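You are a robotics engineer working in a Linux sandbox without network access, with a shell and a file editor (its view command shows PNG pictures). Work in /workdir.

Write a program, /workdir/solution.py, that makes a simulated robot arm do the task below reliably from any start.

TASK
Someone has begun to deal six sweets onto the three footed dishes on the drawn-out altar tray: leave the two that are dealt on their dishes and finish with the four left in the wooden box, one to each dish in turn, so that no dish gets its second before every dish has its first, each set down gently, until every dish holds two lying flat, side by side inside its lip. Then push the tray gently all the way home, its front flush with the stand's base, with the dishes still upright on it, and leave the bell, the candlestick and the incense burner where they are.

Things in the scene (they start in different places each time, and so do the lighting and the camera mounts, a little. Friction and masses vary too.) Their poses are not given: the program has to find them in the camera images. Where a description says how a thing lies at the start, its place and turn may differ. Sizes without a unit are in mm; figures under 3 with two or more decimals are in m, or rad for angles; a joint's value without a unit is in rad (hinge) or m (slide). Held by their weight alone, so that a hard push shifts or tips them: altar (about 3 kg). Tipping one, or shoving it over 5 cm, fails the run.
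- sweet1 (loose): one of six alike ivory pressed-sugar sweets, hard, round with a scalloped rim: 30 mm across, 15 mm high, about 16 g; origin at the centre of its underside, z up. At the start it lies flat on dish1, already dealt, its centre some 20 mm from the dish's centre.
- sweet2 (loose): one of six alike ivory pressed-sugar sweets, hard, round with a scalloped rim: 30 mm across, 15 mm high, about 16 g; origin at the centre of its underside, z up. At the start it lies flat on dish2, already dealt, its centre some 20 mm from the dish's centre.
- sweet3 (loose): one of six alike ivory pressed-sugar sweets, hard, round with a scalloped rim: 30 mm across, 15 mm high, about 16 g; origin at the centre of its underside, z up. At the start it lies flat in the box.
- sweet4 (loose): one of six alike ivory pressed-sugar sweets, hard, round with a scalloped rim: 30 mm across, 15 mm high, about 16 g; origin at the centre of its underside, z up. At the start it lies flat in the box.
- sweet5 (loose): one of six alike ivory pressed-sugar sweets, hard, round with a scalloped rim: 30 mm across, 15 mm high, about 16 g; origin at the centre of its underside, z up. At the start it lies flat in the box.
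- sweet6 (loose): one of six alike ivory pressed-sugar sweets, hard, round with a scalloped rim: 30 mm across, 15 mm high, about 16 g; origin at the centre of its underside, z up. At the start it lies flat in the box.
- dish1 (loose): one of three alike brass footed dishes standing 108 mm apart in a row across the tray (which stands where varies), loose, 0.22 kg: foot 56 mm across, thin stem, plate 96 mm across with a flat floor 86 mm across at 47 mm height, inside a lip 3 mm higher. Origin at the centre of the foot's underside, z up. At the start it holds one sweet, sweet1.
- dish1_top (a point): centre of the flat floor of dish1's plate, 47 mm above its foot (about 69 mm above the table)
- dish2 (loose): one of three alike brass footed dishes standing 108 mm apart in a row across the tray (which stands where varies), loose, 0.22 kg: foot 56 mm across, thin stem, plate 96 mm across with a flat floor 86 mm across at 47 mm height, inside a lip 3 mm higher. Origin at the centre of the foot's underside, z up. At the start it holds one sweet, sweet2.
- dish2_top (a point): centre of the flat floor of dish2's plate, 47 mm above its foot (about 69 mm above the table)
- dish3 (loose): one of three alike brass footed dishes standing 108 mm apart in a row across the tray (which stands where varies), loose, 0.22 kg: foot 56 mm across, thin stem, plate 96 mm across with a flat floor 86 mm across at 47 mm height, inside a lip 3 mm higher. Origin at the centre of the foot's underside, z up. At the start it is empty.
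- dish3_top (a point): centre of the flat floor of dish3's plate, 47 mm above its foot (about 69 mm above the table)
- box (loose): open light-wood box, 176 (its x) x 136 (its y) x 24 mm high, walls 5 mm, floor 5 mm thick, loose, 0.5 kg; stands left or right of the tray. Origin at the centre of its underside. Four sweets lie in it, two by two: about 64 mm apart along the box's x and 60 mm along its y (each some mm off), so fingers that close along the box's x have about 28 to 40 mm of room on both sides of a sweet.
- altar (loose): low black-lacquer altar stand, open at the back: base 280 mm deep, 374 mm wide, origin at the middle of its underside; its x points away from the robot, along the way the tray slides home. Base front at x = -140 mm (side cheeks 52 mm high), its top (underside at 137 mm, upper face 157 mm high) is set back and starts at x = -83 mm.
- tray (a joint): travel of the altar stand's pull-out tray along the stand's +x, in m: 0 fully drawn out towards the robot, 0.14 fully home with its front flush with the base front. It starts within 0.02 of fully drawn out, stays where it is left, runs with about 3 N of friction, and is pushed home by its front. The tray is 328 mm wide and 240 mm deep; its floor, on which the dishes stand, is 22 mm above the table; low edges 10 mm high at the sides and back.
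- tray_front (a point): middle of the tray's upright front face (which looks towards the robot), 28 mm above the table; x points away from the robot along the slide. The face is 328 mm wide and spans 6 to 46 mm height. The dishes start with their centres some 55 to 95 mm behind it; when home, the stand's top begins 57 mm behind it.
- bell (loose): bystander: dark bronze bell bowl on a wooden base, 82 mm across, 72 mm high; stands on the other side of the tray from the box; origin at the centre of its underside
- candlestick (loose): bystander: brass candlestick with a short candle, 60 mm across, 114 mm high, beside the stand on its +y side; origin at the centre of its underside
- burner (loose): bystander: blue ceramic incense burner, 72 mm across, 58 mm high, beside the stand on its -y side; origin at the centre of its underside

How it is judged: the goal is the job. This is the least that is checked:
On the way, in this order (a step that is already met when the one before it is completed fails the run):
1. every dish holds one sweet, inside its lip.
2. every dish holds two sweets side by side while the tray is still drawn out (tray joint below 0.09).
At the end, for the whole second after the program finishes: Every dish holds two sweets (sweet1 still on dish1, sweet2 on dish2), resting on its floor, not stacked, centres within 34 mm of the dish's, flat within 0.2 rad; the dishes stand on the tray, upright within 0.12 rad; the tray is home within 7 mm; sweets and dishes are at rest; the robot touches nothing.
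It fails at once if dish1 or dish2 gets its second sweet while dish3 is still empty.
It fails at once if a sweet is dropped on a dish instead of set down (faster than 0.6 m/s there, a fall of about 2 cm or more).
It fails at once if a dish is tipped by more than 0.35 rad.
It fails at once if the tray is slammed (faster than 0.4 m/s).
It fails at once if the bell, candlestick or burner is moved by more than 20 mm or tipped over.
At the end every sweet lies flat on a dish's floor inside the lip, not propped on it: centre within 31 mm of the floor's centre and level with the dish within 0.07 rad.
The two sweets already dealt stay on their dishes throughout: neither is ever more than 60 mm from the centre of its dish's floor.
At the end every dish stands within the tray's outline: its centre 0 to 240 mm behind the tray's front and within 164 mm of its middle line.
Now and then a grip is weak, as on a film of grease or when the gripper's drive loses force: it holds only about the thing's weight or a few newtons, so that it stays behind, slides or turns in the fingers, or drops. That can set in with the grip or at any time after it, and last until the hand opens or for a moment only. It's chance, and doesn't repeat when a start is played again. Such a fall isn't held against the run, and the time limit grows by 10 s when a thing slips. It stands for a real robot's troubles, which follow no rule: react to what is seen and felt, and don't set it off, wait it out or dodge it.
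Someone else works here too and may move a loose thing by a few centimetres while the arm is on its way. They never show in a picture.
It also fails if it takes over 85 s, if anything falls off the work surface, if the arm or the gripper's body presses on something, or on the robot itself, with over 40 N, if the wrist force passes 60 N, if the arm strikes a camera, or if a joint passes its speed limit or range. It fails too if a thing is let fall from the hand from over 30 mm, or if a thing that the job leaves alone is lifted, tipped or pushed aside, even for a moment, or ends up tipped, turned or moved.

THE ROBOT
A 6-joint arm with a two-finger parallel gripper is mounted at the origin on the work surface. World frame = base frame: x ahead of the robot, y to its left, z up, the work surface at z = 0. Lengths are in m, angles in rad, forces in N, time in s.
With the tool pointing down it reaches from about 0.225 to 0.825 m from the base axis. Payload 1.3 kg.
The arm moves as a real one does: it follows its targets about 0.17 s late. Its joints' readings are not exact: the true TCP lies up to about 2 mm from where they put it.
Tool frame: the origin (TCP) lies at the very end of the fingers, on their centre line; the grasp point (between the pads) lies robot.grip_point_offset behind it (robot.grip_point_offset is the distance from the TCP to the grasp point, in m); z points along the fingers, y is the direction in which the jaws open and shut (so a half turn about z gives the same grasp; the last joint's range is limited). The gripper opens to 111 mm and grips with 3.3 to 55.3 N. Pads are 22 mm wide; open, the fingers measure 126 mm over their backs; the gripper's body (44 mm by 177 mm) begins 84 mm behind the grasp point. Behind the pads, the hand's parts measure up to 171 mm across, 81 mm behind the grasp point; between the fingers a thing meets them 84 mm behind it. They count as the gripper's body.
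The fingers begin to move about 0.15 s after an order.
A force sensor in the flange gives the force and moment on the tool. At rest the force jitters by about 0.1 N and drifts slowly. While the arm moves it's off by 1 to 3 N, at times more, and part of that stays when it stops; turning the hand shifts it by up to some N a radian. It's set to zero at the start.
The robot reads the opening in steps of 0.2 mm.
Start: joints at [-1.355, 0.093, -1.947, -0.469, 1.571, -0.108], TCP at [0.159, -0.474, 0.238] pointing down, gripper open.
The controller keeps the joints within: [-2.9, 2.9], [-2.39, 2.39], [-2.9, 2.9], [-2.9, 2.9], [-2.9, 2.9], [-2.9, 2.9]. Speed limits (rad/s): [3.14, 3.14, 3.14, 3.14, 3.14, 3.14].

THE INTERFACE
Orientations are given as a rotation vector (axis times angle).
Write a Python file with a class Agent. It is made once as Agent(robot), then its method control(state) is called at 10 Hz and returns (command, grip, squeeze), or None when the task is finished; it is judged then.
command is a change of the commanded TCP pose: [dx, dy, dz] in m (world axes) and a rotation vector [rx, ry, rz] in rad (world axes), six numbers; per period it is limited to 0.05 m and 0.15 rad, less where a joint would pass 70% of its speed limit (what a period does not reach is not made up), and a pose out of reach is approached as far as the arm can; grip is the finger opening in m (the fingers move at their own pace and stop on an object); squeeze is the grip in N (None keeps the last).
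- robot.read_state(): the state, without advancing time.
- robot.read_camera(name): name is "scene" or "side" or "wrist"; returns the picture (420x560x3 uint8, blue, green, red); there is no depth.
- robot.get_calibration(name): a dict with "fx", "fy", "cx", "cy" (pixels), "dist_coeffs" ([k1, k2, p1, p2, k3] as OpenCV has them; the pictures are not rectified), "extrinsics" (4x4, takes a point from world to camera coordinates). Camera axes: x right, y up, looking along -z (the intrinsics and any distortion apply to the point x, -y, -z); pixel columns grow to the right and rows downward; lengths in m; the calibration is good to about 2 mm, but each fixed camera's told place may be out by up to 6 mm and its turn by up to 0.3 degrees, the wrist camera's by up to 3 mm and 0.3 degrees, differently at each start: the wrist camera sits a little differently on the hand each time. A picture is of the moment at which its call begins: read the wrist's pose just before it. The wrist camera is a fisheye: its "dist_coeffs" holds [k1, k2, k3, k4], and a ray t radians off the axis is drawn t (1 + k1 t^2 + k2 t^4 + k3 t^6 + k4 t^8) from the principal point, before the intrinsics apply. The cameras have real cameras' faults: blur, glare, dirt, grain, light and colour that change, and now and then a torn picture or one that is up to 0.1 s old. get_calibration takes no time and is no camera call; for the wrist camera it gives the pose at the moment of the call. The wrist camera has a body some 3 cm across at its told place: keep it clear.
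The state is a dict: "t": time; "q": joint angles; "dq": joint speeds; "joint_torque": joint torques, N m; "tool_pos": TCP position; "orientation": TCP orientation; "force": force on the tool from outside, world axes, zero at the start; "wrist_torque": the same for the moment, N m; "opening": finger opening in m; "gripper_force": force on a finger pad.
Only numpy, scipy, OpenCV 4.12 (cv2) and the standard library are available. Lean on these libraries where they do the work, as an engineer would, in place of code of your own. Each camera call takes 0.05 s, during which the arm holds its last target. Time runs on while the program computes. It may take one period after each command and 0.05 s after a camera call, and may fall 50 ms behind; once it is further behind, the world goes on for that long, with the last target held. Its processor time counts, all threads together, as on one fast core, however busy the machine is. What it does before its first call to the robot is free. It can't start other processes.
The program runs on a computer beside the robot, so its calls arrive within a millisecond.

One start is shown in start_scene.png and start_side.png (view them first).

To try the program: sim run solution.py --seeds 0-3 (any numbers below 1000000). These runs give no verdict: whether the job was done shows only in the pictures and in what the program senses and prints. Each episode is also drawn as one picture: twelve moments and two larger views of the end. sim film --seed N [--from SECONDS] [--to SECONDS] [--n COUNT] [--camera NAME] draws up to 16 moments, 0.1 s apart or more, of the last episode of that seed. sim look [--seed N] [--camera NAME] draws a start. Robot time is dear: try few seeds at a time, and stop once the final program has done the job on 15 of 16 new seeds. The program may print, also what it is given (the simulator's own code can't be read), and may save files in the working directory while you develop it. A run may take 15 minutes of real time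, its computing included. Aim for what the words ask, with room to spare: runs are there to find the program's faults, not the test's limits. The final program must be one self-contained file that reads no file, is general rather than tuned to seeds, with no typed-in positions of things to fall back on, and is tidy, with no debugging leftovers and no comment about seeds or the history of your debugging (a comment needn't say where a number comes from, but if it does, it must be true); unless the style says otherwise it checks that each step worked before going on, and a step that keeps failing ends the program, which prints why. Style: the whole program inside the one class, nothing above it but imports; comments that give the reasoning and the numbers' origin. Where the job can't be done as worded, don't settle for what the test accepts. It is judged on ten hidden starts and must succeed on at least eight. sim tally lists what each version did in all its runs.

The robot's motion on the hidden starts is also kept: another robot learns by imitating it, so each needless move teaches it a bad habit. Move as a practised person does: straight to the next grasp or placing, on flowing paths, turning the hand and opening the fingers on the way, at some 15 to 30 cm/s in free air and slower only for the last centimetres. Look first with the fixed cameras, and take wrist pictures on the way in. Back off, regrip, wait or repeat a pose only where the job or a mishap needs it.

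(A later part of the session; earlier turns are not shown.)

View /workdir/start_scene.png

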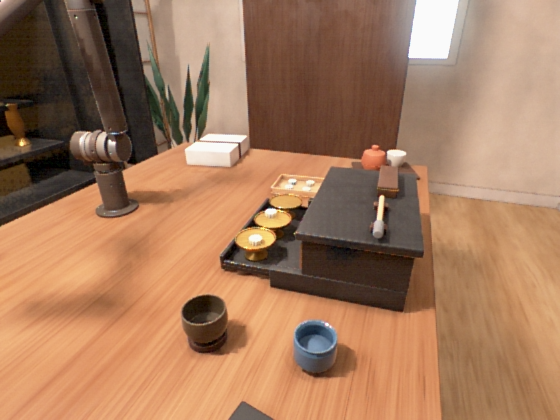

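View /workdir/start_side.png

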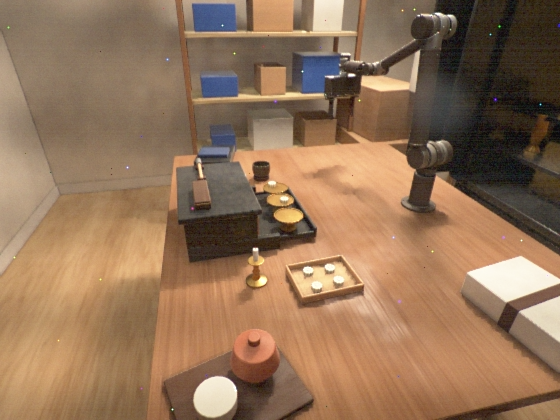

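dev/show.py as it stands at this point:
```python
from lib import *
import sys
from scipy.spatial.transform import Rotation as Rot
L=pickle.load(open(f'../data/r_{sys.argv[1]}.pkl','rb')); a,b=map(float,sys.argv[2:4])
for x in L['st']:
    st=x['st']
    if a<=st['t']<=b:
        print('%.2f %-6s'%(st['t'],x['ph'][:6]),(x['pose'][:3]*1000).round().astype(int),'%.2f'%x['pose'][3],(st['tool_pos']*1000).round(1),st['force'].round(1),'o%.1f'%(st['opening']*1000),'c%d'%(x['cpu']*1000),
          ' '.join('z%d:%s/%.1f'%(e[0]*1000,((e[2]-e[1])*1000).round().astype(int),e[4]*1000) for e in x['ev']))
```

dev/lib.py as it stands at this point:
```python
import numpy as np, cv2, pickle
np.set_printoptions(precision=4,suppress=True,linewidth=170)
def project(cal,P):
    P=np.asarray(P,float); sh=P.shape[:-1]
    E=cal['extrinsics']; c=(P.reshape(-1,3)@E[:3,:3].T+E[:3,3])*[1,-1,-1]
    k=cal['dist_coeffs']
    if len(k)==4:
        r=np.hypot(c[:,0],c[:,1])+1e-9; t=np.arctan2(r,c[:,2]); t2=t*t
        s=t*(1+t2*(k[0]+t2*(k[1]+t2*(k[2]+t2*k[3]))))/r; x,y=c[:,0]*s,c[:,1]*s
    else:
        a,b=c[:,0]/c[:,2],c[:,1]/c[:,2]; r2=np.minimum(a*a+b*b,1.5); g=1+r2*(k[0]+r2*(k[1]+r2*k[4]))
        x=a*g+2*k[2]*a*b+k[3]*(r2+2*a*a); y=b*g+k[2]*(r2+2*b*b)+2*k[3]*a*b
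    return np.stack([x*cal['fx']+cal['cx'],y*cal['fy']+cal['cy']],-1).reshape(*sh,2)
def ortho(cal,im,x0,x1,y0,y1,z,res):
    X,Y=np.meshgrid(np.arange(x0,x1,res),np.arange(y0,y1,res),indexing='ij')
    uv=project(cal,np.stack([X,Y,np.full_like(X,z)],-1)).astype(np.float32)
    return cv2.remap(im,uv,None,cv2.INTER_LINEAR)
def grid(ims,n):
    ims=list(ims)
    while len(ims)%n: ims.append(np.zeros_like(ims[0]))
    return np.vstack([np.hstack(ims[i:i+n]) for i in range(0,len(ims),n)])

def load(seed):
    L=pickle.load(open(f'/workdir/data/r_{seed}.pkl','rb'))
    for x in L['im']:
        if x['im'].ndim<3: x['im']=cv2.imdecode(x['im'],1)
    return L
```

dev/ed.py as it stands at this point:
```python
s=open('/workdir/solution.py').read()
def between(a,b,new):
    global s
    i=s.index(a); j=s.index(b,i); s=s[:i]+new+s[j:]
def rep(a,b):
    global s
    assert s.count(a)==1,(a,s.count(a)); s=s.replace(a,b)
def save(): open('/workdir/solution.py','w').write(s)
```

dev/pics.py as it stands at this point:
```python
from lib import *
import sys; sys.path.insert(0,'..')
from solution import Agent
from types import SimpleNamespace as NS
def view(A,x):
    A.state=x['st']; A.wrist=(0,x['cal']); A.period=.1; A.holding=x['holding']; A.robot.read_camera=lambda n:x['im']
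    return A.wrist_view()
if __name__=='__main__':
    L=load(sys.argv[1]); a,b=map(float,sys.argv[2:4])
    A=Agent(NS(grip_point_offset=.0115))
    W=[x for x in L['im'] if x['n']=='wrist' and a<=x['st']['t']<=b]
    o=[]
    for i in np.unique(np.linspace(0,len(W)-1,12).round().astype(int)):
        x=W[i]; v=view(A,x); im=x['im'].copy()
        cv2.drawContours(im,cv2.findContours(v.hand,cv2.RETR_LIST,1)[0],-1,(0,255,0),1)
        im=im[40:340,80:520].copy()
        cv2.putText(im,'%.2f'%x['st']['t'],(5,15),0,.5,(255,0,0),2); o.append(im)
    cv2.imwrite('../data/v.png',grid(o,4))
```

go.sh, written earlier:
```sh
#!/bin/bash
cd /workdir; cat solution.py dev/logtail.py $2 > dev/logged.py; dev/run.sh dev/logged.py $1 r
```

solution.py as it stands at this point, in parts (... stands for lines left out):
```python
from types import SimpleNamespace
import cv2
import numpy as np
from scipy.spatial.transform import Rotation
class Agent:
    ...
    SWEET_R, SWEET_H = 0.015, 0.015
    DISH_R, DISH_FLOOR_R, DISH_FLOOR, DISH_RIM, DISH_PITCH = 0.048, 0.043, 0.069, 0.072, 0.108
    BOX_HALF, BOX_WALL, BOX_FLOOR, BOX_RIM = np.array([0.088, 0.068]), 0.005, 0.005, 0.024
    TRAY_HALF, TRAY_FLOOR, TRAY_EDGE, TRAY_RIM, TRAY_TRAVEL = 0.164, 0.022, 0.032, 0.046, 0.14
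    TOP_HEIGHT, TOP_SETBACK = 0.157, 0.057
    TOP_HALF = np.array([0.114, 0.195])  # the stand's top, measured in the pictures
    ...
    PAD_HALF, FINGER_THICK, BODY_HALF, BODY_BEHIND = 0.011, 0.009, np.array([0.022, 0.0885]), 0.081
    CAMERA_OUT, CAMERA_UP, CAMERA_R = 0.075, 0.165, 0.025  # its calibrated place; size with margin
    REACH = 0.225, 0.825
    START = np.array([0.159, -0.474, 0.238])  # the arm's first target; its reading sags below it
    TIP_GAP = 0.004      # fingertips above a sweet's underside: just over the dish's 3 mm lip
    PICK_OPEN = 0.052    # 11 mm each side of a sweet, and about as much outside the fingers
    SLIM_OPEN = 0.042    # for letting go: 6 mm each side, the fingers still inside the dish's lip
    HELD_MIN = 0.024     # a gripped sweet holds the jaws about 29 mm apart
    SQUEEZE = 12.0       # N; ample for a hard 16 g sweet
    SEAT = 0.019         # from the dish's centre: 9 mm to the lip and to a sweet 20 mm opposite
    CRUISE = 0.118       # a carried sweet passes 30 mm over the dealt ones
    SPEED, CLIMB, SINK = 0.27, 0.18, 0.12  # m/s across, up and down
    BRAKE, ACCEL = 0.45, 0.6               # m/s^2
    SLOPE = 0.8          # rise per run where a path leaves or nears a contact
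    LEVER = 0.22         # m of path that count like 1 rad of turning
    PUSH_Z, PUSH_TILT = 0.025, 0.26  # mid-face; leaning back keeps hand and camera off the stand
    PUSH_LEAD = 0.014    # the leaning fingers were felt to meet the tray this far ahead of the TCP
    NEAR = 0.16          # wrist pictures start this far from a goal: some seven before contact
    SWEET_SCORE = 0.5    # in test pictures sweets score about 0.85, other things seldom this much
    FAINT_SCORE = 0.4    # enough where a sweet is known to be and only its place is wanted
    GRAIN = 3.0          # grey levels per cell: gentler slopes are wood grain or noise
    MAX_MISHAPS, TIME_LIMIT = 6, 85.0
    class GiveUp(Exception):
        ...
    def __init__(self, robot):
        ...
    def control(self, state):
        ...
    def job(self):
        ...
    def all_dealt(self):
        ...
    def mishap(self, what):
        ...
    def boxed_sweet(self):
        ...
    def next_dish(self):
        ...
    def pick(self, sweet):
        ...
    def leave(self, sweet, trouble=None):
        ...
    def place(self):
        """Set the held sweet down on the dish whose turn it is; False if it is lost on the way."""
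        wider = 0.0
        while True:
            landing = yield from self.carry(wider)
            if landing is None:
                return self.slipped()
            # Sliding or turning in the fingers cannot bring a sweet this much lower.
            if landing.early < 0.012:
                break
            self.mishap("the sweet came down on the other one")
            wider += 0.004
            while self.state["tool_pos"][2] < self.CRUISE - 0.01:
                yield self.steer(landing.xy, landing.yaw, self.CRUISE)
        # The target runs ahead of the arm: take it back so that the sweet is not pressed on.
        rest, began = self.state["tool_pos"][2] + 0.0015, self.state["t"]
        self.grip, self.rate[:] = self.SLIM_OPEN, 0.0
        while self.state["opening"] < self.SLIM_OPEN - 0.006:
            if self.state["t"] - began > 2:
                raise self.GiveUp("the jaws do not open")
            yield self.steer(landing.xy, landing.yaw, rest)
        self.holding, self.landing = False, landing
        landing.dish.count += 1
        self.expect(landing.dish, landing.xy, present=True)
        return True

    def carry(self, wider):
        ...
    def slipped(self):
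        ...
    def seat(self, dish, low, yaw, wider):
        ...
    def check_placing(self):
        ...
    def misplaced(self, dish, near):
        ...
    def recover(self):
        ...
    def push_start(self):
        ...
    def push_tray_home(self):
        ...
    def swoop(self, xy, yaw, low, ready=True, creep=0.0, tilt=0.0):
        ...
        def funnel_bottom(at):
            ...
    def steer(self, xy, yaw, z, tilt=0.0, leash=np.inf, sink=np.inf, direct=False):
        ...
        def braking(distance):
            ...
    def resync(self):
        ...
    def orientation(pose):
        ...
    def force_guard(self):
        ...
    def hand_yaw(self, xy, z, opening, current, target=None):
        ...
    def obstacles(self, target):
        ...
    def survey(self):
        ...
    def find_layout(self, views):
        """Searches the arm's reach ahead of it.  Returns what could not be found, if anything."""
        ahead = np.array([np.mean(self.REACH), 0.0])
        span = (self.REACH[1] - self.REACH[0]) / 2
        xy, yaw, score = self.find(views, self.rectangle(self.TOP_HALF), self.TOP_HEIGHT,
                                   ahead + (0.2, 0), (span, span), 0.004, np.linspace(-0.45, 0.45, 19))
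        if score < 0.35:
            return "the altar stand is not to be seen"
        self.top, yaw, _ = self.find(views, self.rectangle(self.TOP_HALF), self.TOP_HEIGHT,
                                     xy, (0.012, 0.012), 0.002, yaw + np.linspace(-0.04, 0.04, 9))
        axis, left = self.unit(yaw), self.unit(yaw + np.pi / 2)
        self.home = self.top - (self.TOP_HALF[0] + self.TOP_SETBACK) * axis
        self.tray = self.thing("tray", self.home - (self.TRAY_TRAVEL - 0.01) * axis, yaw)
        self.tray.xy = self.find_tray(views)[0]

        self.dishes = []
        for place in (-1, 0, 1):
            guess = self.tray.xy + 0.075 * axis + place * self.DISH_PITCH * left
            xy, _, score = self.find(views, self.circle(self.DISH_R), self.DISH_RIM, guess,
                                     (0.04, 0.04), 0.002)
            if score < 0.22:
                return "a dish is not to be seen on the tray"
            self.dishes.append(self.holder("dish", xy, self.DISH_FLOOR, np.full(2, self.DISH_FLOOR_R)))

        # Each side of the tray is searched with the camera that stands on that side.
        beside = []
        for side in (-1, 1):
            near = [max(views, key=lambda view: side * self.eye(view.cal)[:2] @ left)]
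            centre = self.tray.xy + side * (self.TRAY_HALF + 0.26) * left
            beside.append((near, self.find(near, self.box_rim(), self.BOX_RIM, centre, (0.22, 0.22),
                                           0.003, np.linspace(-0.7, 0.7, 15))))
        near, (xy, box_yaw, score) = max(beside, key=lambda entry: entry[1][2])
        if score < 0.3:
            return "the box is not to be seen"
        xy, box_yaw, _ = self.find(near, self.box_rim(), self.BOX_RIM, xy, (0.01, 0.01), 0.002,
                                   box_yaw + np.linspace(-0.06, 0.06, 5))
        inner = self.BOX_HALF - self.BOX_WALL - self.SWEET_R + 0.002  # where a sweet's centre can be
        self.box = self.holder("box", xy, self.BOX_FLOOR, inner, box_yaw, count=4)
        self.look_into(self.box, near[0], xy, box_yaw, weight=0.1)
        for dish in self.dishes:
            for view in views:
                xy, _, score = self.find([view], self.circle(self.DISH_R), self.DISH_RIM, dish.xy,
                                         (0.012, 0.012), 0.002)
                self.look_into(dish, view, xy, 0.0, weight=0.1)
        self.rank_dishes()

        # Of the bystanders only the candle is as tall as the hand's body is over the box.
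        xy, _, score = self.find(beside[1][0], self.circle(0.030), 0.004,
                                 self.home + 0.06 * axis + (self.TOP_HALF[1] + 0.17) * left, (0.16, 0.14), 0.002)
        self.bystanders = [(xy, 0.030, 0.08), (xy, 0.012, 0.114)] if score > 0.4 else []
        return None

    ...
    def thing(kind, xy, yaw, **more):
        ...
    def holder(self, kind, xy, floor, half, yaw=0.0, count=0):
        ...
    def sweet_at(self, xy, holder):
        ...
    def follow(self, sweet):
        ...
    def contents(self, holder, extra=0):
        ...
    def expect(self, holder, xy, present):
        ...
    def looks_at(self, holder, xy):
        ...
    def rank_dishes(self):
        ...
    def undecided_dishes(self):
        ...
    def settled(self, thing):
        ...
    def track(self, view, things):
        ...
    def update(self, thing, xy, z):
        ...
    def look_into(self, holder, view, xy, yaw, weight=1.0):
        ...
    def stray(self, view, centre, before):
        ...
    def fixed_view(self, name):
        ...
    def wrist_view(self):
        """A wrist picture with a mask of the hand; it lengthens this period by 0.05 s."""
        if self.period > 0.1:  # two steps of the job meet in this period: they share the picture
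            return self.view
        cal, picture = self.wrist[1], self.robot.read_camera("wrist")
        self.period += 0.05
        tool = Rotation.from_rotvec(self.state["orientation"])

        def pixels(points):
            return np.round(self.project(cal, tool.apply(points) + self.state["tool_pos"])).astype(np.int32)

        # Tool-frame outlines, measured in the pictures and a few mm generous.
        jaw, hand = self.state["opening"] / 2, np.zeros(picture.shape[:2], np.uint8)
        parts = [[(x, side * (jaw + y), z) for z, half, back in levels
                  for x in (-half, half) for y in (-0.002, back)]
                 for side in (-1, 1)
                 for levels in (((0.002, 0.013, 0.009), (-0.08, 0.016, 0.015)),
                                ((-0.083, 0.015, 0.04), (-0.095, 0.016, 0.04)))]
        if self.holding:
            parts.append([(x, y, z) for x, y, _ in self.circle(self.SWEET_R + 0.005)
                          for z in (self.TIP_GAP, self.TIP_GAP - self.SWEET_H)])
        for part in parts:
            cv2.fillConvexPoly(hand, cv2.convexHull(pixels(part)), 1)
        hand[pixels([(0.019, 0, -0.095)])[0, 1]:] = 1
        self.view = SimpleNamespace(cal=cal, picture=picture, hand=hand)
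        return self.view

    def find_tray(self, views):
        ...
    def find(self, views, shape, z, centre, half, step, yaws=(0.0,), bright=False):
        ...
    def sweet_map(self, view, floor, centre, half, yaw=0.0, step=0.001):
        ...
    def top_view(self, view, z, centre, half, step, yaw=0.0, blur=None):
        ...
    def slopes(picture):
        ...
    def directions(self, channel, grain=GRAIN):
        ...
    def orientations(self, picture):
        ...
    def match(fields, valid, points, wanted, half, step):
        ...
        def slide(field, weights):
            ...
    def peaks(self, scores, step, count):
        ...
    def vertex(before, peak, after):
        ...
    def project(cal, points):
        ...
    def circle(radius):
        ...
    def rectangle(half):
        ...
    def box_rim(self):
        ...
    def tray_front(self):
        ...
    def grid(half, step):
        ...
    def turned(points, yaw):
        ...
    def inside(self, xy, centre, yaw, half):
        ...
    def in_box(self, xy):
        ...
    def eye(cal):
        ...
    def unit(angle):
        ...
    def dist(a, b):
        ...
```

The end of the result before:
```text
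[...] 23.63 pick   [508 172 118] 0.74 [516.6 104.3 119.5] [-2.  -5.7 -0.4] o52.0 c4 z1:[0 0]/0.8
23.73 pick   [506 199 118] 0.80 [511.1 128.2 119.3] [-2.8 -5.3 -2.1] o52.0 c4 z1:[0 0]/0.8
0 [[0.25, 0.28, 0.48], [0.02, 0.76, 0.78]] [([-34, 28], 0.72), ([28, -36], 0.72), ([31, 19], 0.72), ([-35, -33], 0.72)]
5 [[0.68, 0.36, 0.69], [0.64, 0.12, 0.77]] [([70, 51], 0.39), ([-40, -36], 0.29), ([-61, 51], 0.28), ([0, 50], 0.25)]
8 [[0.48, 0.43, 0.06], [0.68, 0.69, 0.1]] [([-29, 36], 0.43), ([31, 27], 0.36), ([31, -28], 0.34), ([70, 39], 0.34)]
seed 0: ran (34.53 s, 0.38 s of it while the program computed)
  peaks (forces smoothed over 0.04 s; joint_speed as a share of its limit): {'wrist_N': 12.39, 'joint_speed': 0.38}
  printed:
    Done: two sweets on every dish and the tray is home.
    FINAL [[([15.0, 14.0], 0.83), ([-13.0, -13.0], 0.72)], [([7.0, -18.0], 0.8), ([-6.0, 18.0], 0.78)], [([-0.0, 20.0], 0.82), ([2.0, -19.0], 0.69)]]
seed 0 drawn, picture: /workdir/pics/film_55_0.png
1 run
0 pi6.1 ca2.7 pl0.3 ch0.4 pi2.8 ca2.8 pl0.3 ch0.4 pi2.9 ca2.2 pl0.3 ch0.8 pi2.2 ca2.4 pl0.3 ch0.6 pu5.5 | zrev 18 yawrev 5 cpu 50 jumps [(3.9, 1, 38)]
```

```bash
cd /workdir/dev; python3 show.py 5 19.3 21.7 | cut -c1-90; cat > z.py <<'E'
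from lib import *
import sys
L=load(sys.argv[1]); a,b=map(float,sys.argv[2:4])
o=[cv2.resize(x['im'][150:290,220:360],None,fx=2.2,fy=2.2,interpolation=cv2.INTER_CUBIC) for x in L['im'] if a<x['st']['t']<b]
cv2.imwrite('../data/v.png',grid(o[:12],6))
E
python3 z.py 5 20.5 23.2
```

View /workdir/data/v.png

```text
19.33 pick   [541 432   9] 1.47 [541.6 431.3   9.9] [ 0.9 -5.8 -0.2] o34.8 c0 
19.43 pick   [541 432   9] 1.47 [541.3 431.5   9.9] [ 1.3 -5.7  0.1] o29.4 c0 
19.53 carry  [541 432  15] 1.47 [541.3 431.5   9.9] [ 1.6 -6.1  0.3] o29.4 c7 
19.63 carry  [541 432  27] 1.47 [541.3 431.6   9.9] [ 1.9 -6.   0.5] o29.4 c4 
19.73 carry  [541 426  45] 1.46 [540.8 431.3   9.9] [ 2.6 -5.   2.3] o29.4 c4 
19.83 carry  [541 416  63] 1.43 [537.6 429.4  13.1] [ 0.5 -6.  -2.9] o29.4 c5 
19.93 carry  [540 401  81] 1.39 [538.4 429.7  31.2] [ 2.  -6.  -1.1] o29.4 c7 
20.03 carry  [540 380  97] 1.33 [536.4 427.6  50.9] [ 0.3 -4.8 -0.8] o29.4 c5 
20.13 carry  [539 354 109] 1.26 [536.5 415.   68.6] [ 1.3 -4.9 -0.9] o29.4 c6 
20.23 carry  [539 327 116] 1.19 [536.8 397.9  86. ] [ 1.6 -4.7 -1.2] o29.9 c6 
20.33 carry  [538 300 118] 1.12 [537.1 375.5 100.3] [ 1.1 -5.6 -1.3] o28.8 c9 
20.43 carry  [538 273 118] 1.04 [537.1 349.9 110.2] [ 0.6 -5.6 -0.4] o28.5 c3 
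20.53 carry  [537 246 118] 0.97 [536.2 322.6 114.7] [ 0.2 -6.1 -0.5] o28.5 c6 
20.63 carry  [537 219 118] 0.90 [536.2 295.1 116.6] [-0.1 -4.5 -1.2] o28.5 c6 
20.73 carry  [536 192 118] 0.82 [536.2 267.1 117.1] [-0.2 -5.6 -1.7] o28.5 c6 
20.83 carry  [536 165 118] 0.75 [536.1 239.5 117.4] [-0.4 -4.4 -0.2] o28.5 c4 
20.93 carry  [535 127 118] 0.64 [535.8 212.5 117.5] [ 0.1 -4.8 -0.2] o28.5 c21 z72:[-3  5]
21.08 carry  [535  97 118] 0.56 [536.6 173.  117.7] [-0.3 -4.9 -0.4] o28.5 c30 z72:[-4 -6]
21.23 carry  [535  75 118] 0.51 [536.2 135.4 117.8] [ 0.6 -5.1 -0.2] o28.5 c27 z72:[-1  2]
21.38 carry  [535  63 107] 0.47 [535.4 105.4 117.9] [ 0.2 -3.9  0. ] o28.5 c28 z72:[-1  1]
21.53 carry  [535  59  97] 0.46 [535.7  80.9 117.8] [-1.6 -4.3 -0.6] o28.5 c30 z72:[-2 -3]
21.68 carry  [535  59  85] 0.46 [536.5  66.1 114.6] [-1.6 -4.   0.8] o28.5 c30 z72:[0 0]/1
```

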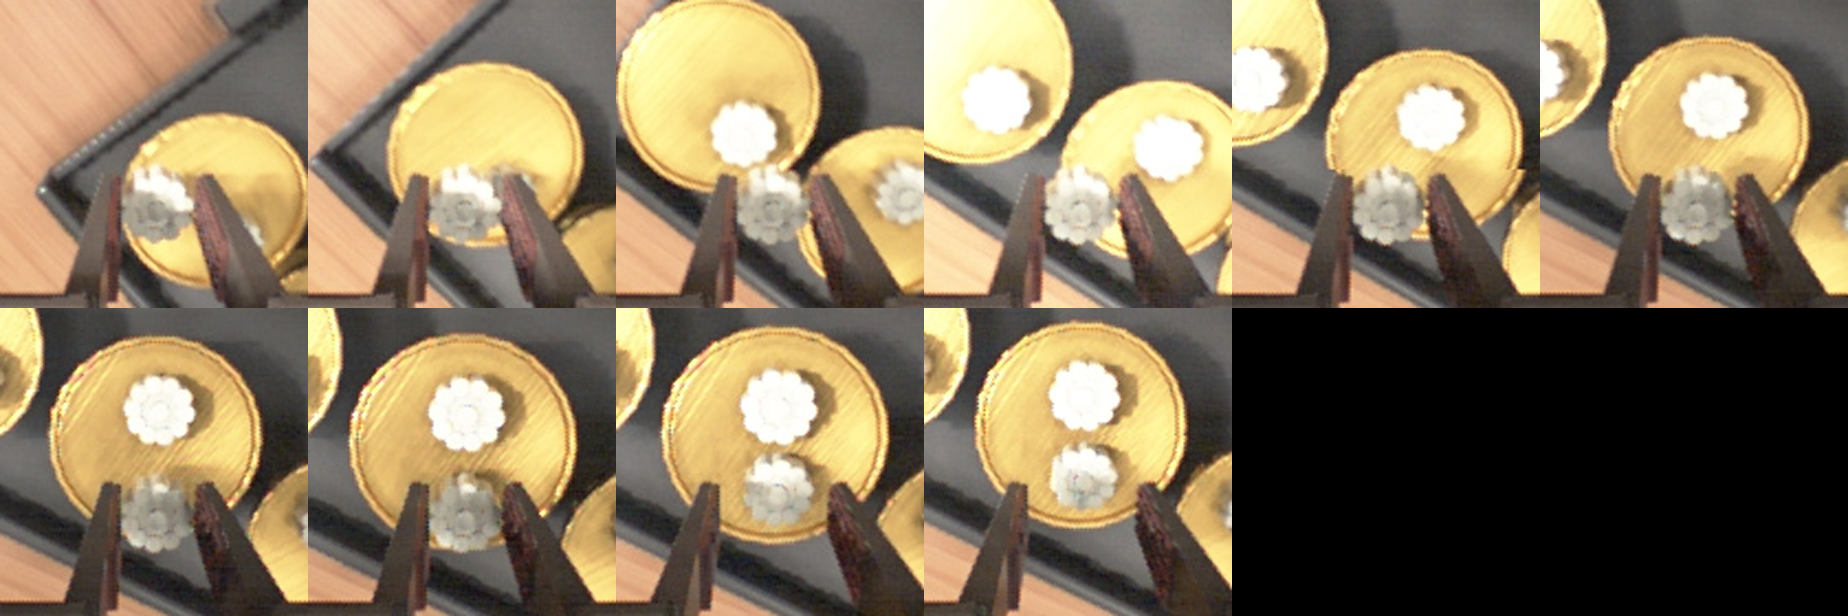

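```bash
cd /workdir/dev; python3 - <<'E'
from ed import *
between("        wider = 0.0\n        while True:","        # The target runs ahead",'''        landing = yield from self.carry(wider=0.0)
        # A sweet that slid or turned in the fingers touches some mm early; one that meets the
        # dish's other sweet, 15 mm.
        if landing and landing.dish.count and landing.early > 0.012:
            self.mishap("the sweet came down on the other one")
            while self.state["tool_pos"][2] < self.CRUISE - 0.01:
                yield self.steer(landing.xy, landing.yaw, self.CRUISE)
            landing = yield from self.carry(wider=0.005)
        if landing is None:
            return self.slipped()
''')
rep("# Tool-frame outlines, measured in the pictures and a few mm generous.","# Tool-frame outlines of fingers and their carriages, sized to cover them in the pictures.")
save()
E
cd ..; python3 -m pyflakes solution.py 2>/dev/null; awk 'length>112{print FILENAME": "FNR": "length}' solution.py; sed -n '19,100p' solution.py; grep -n -A4 "Of the bystanders" solution.py; sim run solution.py --seeds 100-107
```

```text
solution.py: 560: 113
solution.py: 643: 113
solution.py: 810: 114
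    """

    # Sizes from the task description (m); heights are above the table.
    SWEET_R, SWEET_H = 0.015, 0.015
    DISH_R, DISH_FLOOR_R, DISH_FLOOR, DISH_RIM, DISH_PITCH = 0.048, 0.043, 0.069, 0.072, 0.108
    BOX_HALF, BOX_WALL, BOX_FLOOR, BOX_RIM = np.array([0.088, 0.068]), 0.005, 0.005, 0.024
    TRAY_HALF, TRAY_FLOOR, TRAY_EDGE, TRAY_RIM, TRAY_TRAVEL = 0.164, 0.022, 0.032, 0.046, 0.14
    TOP_HEIGHT, TOP_SETBACK = 0.157, 0.057
    TOP_HALF = np.array([0.114, 0.195])  # the stand's top, measured in the pictures

    # The hand, from the robot's description: the body starts 81 mm behind the grasp point.
    PAD_HALF, FINGER_THICK, BODY_HALF, BODY_BEHIND = 0.011, 0.009, np.array([0.022, 0.0885]), 0.081
    CAMERA_OUT, CAMERA_UP, CAMERA_R = 0.075, 0.165, 0.025  # its calibrated place; size with margin
    REACH = 0.225, 0.825
    START = np.array([0.159, -0.474, 0.238])  # the arm's first target; its reading sags below it

    TIP_GAP = 0.004      # fingertips above a sweet's underside: just over the dish's 3 mm lip
    PICK_OPEN = 0.052    # 11 mm each side of a sweet, and about as much outside the fingers
    SLIM_OPEN = 0.042    # for letting go: 6 mm each side, the fingers still inside the dish's lip
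    HELD_MIN = 0.024     # a gripped sweet holds the jaws about 29 mm apart
    SQUEEZE = 12.0       # N; ample for a hard 16 g sweet
    SEAT = 0.019         # from the dish's centre: 9 mm to the lip and to a sweet 20 mm opposite
    CRUISE = 0.118       # a carried sweet passes 30 mm over the dealt ones
    SPEED, CLIMB, SINK = 0.27, 0.18, 0.12  # m/s across, up and down
    BRAKE, ACCEL = 0.45, 0.6               # m/s^2
    SLOPE = 0.8          # rise per run where a path leaves or nears a contact
    LEVER = 0.22         # m of path that count like 1 rad of turning
    PUSH_Z, PUSH_TILT = 0.025, 0.26  # mid-face; leaning back keeps hand and camera off the stand
    PUSH_LEAD = 0.014    # the leaning fingers were felt to meet the tray this far ahead of the TCP
    NEAR = 0.16          # wrist pictures start this far from a goal: some seven before contact
    SWEET_SCORE = 0.5    # in test pictures sweets score about 0.85, other things seldom this much
    FAINT_SCORE = 0.4    # enough where a sweet is known to be and only its place is wanted
    GRAIN = 3.0          # grey levels per cell: gentler slopes are wood grain or noise
    MAX_MISHAPS, TIME_LIMIT = 6, 85.0

    class GiveUp(Exception):
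        """The job cannot be finished; the message says why."""

    def __init__(self, robot):
        cv2.setNumThreads(1)
        self.robot = robot
        self.body_gap = robot.grip_point_offset + self.BODY_BEHIND
        # Commanded pose (x, y, z, yaw, tilt) and its rate.  The hand starts facing outwards.
        self.pose = np.r_[self.START, np.arctan2(self.START[1], self.START[0]), 0.0]
        self.rate = np.zeros(5)
        self.grip = self.PICK_OPEN
        self.period = 0.1  # length of the current period; a picture makes it longer
        self.still = 0     # periods since the commanded pose last moved
        self.state = self.view = self.wrist = self.wrist_before = None
        # The scene, filled in by survey().
        self.top = self.home = self.tray = self.box = None
        self.dishes, self.bystanders = [], []
        # Progress, and the sweet in hand.
        self.first_round, self.holding, self.mishaps = True, False, 0
        self.tip_gap = self.picked_at = self.last_held = self.landing = None
        self.steps = self.job()

    def control(self, state):
        self.state = state
        now = state["t"], self.robot.get_calibration("wrist")
        self.wrist_before, self.wrist = self.wrist or now, now
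        self.period = 0.1
        try:
            if state["t"] > self.TIME_LIMIT:
                raise self.GiveUp("out of time")
            return next(self.steps), self.grip, self.SQUEEZE
        except StopIteration:
            print("Done: two sweets on every dish and the tray is home.")
        except self.GiveUp as reason:
            print(f"Stopped at {state['t']:.1f} s: {reason}")
        return None

    # ------------------------------------------------------------------ the job

    def job(self):
        self.survey()
        sweet = None  # one that has to be fetched before the next from the box
        while sweet or not self.all_dealt():
            if (yield from self.pick(sweet or self.boxed_sweet())) and (yield from self.place()):
                sweet = yield from self.check_placing()
            else:
                sweet = yield from self.recover()
558:        # Of the bystanders only the candle is as tall as the hand's body is over the box.
559-        xy, _, score = self.find(beside[1][0], self.circle(0.030), 0.004,
560-                                 self.home + 0.06 * axis + (self.TOP_HALF[1] + 0.17) * left, (0.16, 0.14), 0.002)
561-        self.bystanders = [(xy, 0.030, 0.08), (xy, 0.012, 0.114)] if score > 0.4 else []
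562-        return None
seed 100: ran (36.02 s, 0.27 s of it while the program computed)
  peaks (forces smoothed over 0.04 s; joint_speed as a share of its limit): {'wrist_N': 16.56, 'joint_speed': 0.3}
  printed:
    Done: two sweets on every dish and the tray is home.
seed 101: ran (37.73 s, 0.28 s of it while the program computed)
  peaks (forces smoothed over 0.04 s; joint_speed as a share of its limit): {'wrist_N': 13.97, 'joint_speed': 0.34}
  printed:
    10.5 s: the sweet slipped out of the fingers
    Done: two sweets on every dish and the tray is home.
seed 102: ran (33.99 s, 0.39 s of it while the program computed)
  peaks (forces smoothed over 0.04 s; joint_speed as a share of its limit): {'wrist_N': 10.89, 'joint_speed': 0.35}
  printed:
    Done: two sweets on every dish and the tray is home.
seed 103: ran (33.25 s, 0.3 s of it while the program computed)
  peaks (forces smoothed over 0.04 s; joint_speed as a share of its limit): {'wrist_N': 11.6, 'joint_speed': 0.38}
  printed:
    Done: two sweets on every dish and the tray is home.
seed 104: ran (33.02 s, 0.37 s of it while the program computed)
  peaks (forces smoothed over 0.04 s; joint_speed as a share of its limit): {'wrist_N': 14.16, 'joint_speed': 0.38}
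  printed:
    Done: two sweets on every dish and the tray is home.
seed 105: ran (30.99 s, 0.24 s of it while the program computed)
  peaks (forces smoothed over 0.04 s; joint_speed as a share of its limit): {'wrist_N': 11.37, 'joint_speed': 0.37}
  printed:
    Done: two sweets on every dish and the tray is home.
seed 106: ran (34.18 s, 0.18 s of it while the program computed)
  peaks (forces smoothed over 0.04 s; joint_speed as a share of its limit): {'wrist_N': 13.69, 'joint_speed': 0.34}
  printed:
    Done: two sweets on every dish and the tray is home.
seed 107: ran (37.13 s, 0.28 s of it while the program computed)
  peaks (forces smoothed over 0.04 s; joint_speed as a share of its limit): {'wrist_N': 15.3, 'joint_speed': 0.34}
  printed:
    12.5 s: the sweet slipped out of the fingers
    Done: two sweets on every dish and the tray is home.
seed 100 drawn, picture: /workdir/pics/film_63_100.png
seed 101 drawn, picture: /workdir/pics/film_63_101.png
seed 102 drawn, picture: /workdir/pics/film_63_102.png
seed 103 drawn, picture: /workdir/pics/film_63_103.png
seed 104 drawn, picture: /workdir/pics/film_63_104.png
seed 105 drawn, picture: /workdir/pics/film_63_105.png
seed 106 drawn, picture: /workdir/pics/film_63_106.png
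seed 107 drawn, picture: /workdir/pics/film_63_107.png
8 run
```

```bash
cd /workdir; sim run solution.py --seeds 108-115 | grep -v drawn; cat > dev/ends.py <<'E'
from lib import *
import glob,sys
o=[]
for s in range(int(sys.argv[1]),int(sys.argv[2])+1):
    im=cv2.imread(sorted(glob.glob(f'../pics/film_*_{s}.png'))[-1])
    a=np.hstack([im[675:975,60:560],im[800:1100,720:1120]]); cv2.putText(a,str(s),(5,290),0,.8,(0,255,0),2); o.append(a)
cv2.imwrite(sys.argv[3],grid(o,2))
E
cd dev; python3 ends.py 100 107 ../data/e1.png; python3 ends.py 108 115 ../data/e2.png
```

View /workdir/data/e1.png

View /workdir/data/e2.png

```text
seed 108: ran (44.19 s, 0.34 s of it while the program computed)
  peaks (forces smoothed over 0.04 s; joint_speed as a share of its limit): {'wrist_N': 9.47, 'joint_speed': 0.38}
  printed:
    21.7 s: the sweet slipped out of the fingers
    24.1 s: the sweet slipped out of the fingers
    Done: two sweets on every dish and the tray is home.
seed 109: ran (34.17 s, 0.27 s of it while the program computed)
  peaks (forces smoothed over 0.04 s; joint_speed as a share of its limit): {'wrist_N': 14.91, 'joint_speed': 0.35}
  printed:
    Done: two sweets on every dish and the tray is home.
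seed 110: ran (37.43 s, 0.28 s of it while the program computed)
  peaks (forces smoothed over 0.04 s; joint_speed as a share of its limit): {'wrist_N': 12.87, 'joint_speed': 0.36}
  printed:
    Done: two sweets on every dish and the tray is home.
seed 111: ran (37.83 s, 0.28 s of it while the program computed)
  peaks (forces smoothed over 0.04 s; joint_speed as a share of its limit): {'wrist_N': 13.81, 'joint_speed': 0.34}
  printed:
    Done: two sweets on every dish and the tray is home.
seed 112: ran (34.82 s, 0.27 s of it while the program computed)
  peaks (forces smoothed over 0.04 s; joint_speed as a share of its limit): {'wrist_N': 17.47, 'joint_speed': 0.54}
  printed:
    Done: two sweets on every dish and the tray is home.
seed 113: ran (30.77 s, 0.23 s of it while the program computed)
  peaks (forces smoothed over 0.04 s; joint_speed as a share of its limit): {'wrist_N': 10.64, 'joint_speed': 0.39}
  printed:
    Done: two sweets on every dish and the tray is home.
seed 114: ran (32.31 s, 0.31 s of it while the program computed)
  peaks (forces smoothed over 0.04 s; joint_speed as a share of its limit): {'wrist_N': 12.33, 'joint_speed': 0.35}
  printed:
    Done: two sweets on every dish and the tray is home.
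seed 115: ran (10.77 s, 0.27 s of it while the program computed)
  peaks (forces smoothed over 0.04 s; joint_speed as a share of its limit): {'wrist_N': 1.91, 'joint_speed': 0.25}
  printed:
    Stopped at 9.4 s: a sweet lies where the fingers cannot get at it
8 run
```

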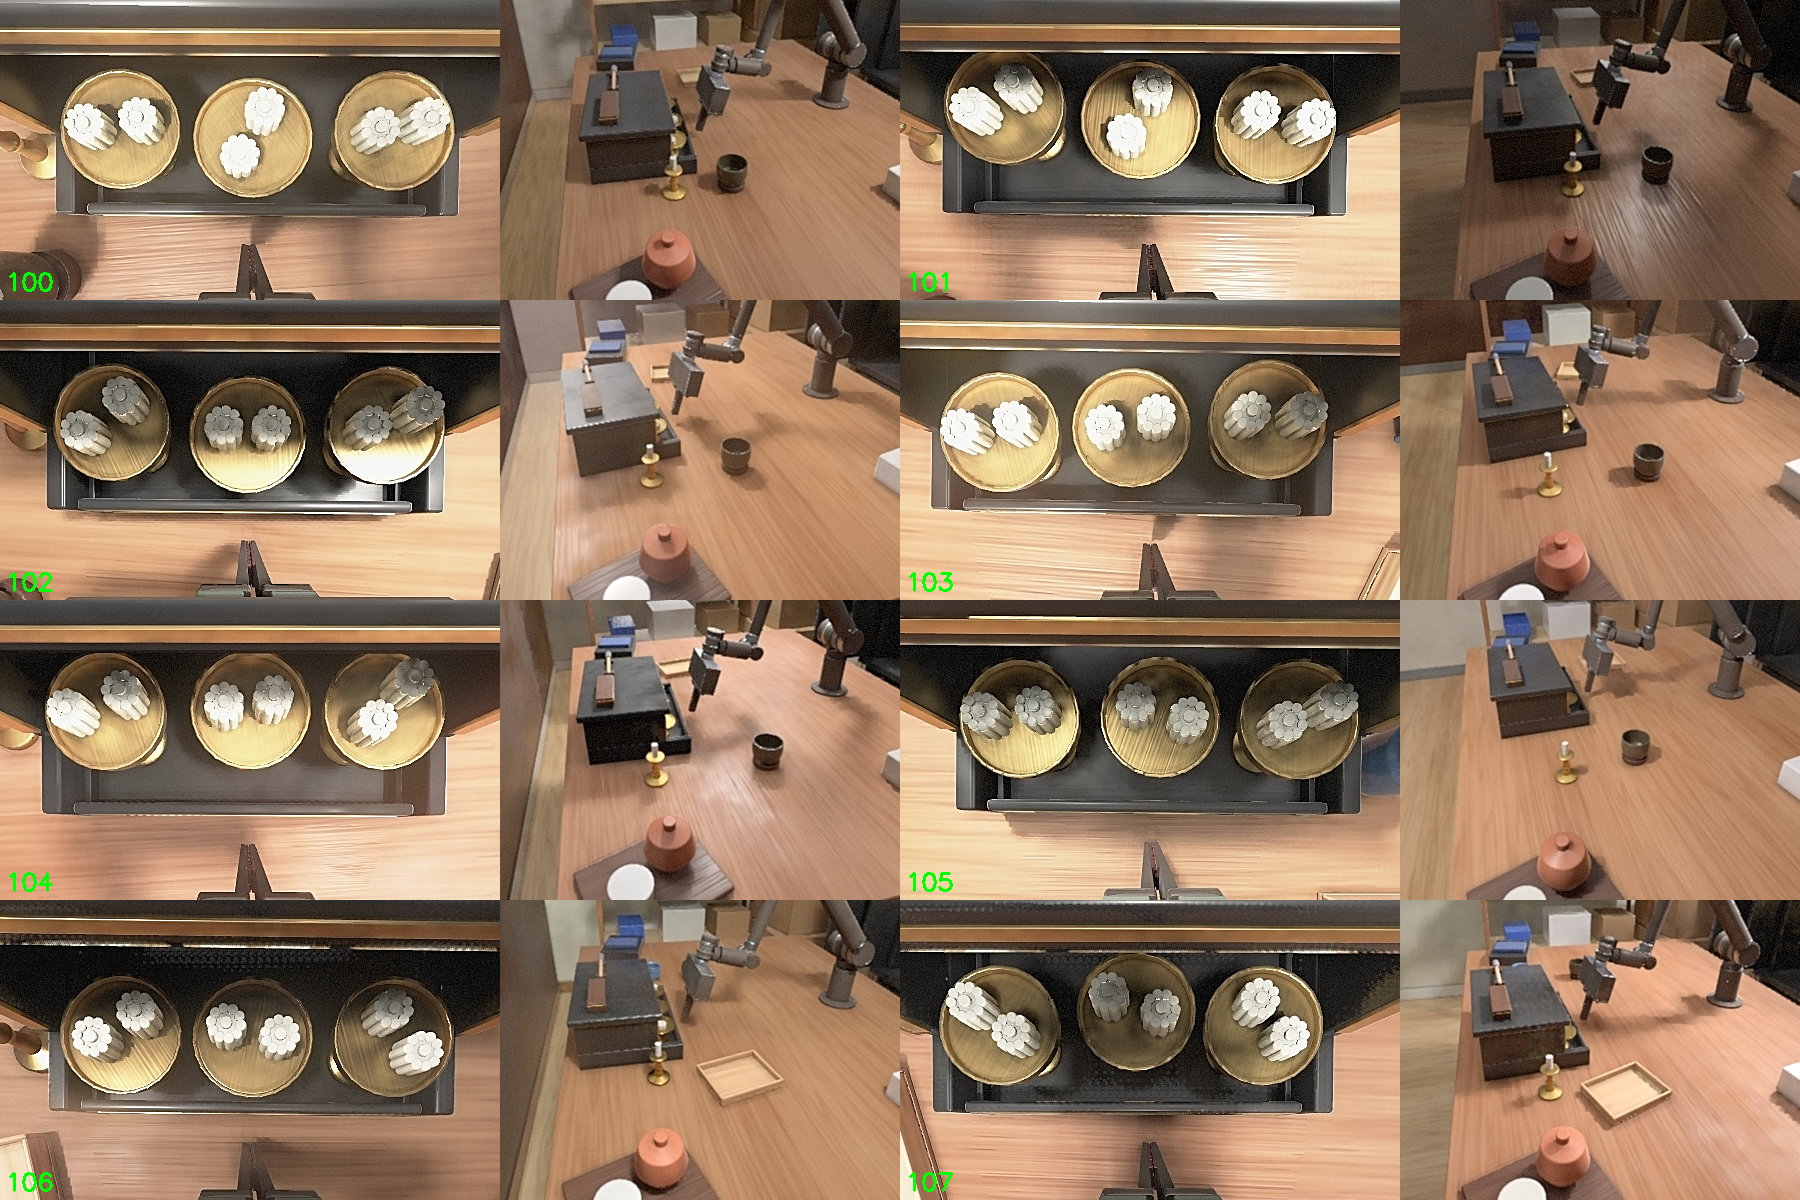

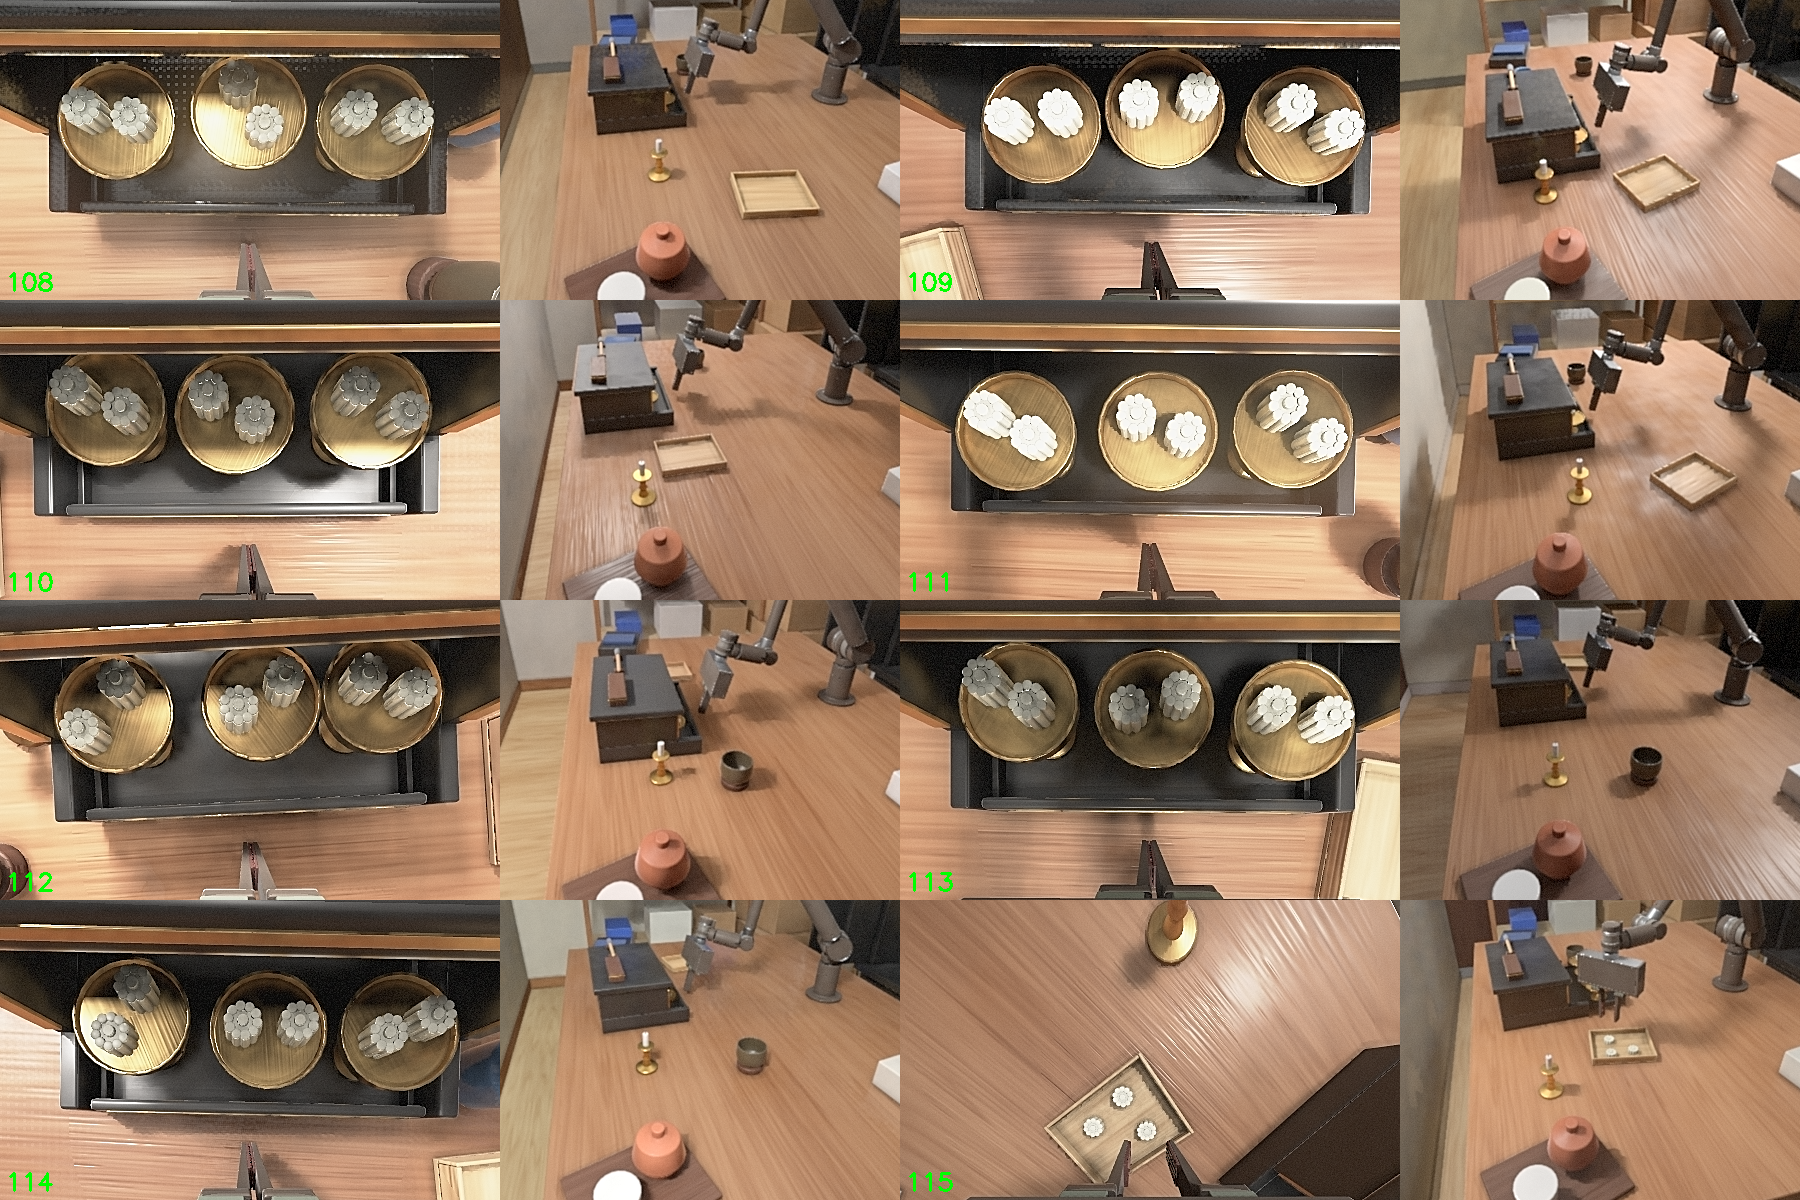

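```bash
cd /workdir; sim film --seed 112 --n 16 --camera wrist; sim film --seed 115 --n 12 --camera side; cd dev; ./go.sh 115; python3 show.py 115 7.5 10 | cut -c1-150; python3 pics.py 115 0 10
```

View /workdir/data/v.png

```text
picture: /workdir/pics/part_1_112.png
picture: /workdir/pics/part_2_115.png
seed 115: ran (12.6 s, 0.3 s of it while the program computed)
  peaks (forces smoothed over 0.04 s; joint_speed as a share of its limit): {'wrist_N': 2.03, 'joint_speed': 0.25}
  printed:
    Stopped at 11.2 s: a sweet lies where the fingers cannot get at it
    FINAL [[([0.0, -20.0], 0.61)], [([9.0, 20.0], 0.76)], [([19.0, 6.0], 0.79)]]
seed 115 drawn, picture: /workdir/pics/film_72_115.png
1 run
7.50 carry  [498 196 116] 0.67 [485.8 234.4  81.1] [ 3.7 -1.7 -0.9] o29.4 c4 
7.60 carry  [503 171 118] 0.62 [488.1 224.2  95. ] [ 3.8 -0.8  0.8] o29.4 c4 
7.70 carry  [508 145 118] 0.57 [491.9 208.5 105.3] [ 2.4 -0.8 -1.8] o29.4 c5 
7.80 carry  [513 118 118] 0.52 [499.2 188.1 113.1] [ 1.9 -0.5 -1.4] o29.4 c2 
7.90 carry  [518  92 118] 0.47 [505.4 163.7 116.3] [ 3.1 -1.7 -0.5] o29.4 c6 
8.00 carry  [525  55 118] 0.39 [510.3 137.6 116.6] [ 3.4 -1.5 -0.1] o29.4 c15 z72:[-3 14]/4.6
8.15 carry  [529  28 118] 0.33 [517.6  97.4 116.6] [ 3.  -2.7 -1. ] o29.4 c22 z72:[-4 11]/4.9 z72:[-2  7]/3.6
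8.30 carry  [532  11 106] 0.29 [523.2  60.1 116.6] [ 2.5 -2.6 -0. ] o29.4 c30 z72:[-1 -3]/3.7 z72:[-1  4]/3.0 z46:[-1  0]/4.3
8.45 carry  [534   3  91] 0.27 [525.4  33.5 116.2] [ 2.7 -2.2  0.4] o29.4 c26 z72:[-1  3]/2.7 z72:[0 1]/2.4 z46:[0 0]/2.7
8.60 carry  [534   2  82] 0.27 [529.5  13.  108.6] [ 1.6 -2.4 -0.3] o29.4 c43 z72:[-3 12]/2.6 z72:[-1  1]/1.9 z72:[ 0 -1]/1.9 z46:[0 0]/1.9
8.75 carry  [535   1  76] 0.27 [534.7   3.3  97.1] [ 2.5 -3.2 -0.9] o29.4 c39 z72:[0 2]/1.7 z72:[0 0]/1.3 z72:[ 1 -1]/1.4
8.90 carry  [535   1  73] 0.27 [535.3   2.1  86. ] [ 3.4 -2.5 -0.7] o29.4 c3 
9.00 carry  [535   1  72] 0.27 [535.6   1.8  81. ] [ 2.3 -2.5  0.4] o29.4 c0 
9.10 carry  [535   1  72] 0.27 [535.1   1.8  76.5] [ 2.2 -2.1 -1.2] o29.4 c2 
9.20 carry  [535   1  72] 0.27 [535.    1.7  74.1] [ 2.2 -1.7 -0.3] o29.4 c2 
9.30 place  [535   1  76] 0.27 [535.7   1.6  74. ] [ 1.4 -2.3  2.1] o29.4 c0 
9.40 place  [535   1  76] 0.27 [535.8   1.6  74. ] [ 1.6 -2.4  2.5] o29.4 c0 
9.50 place  [535   1  76] 0.27 [535.    1.6  73.2] [ 2.5 -2.1 -0.2] o32.8 c1 
9.60 check_ [535   1  82] 0.27 [534.2   1.5  72.8] [ 2.9 -1.2 -0.3] o40.8 c6 
9.70 check_ [535   1  94] 0.27 [532.8   1.6  71.7] [ 2.2 -2.  -1.2] o41.9 c0 
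9.80 check_ [535   7 106] 0.28 [531.6   1.7  75.2] [ 2.8 -2.2 -1.1] o41.9 c2 
9.90 check_ [537  28 117] 0.31 [530.6   1.8  83.6] [ 2.  -1.8 -1.9] o41.9 c39 z72:[0 1]/1.6 z72:[0 1]/1.2 z72:[1 1]/1.1
```

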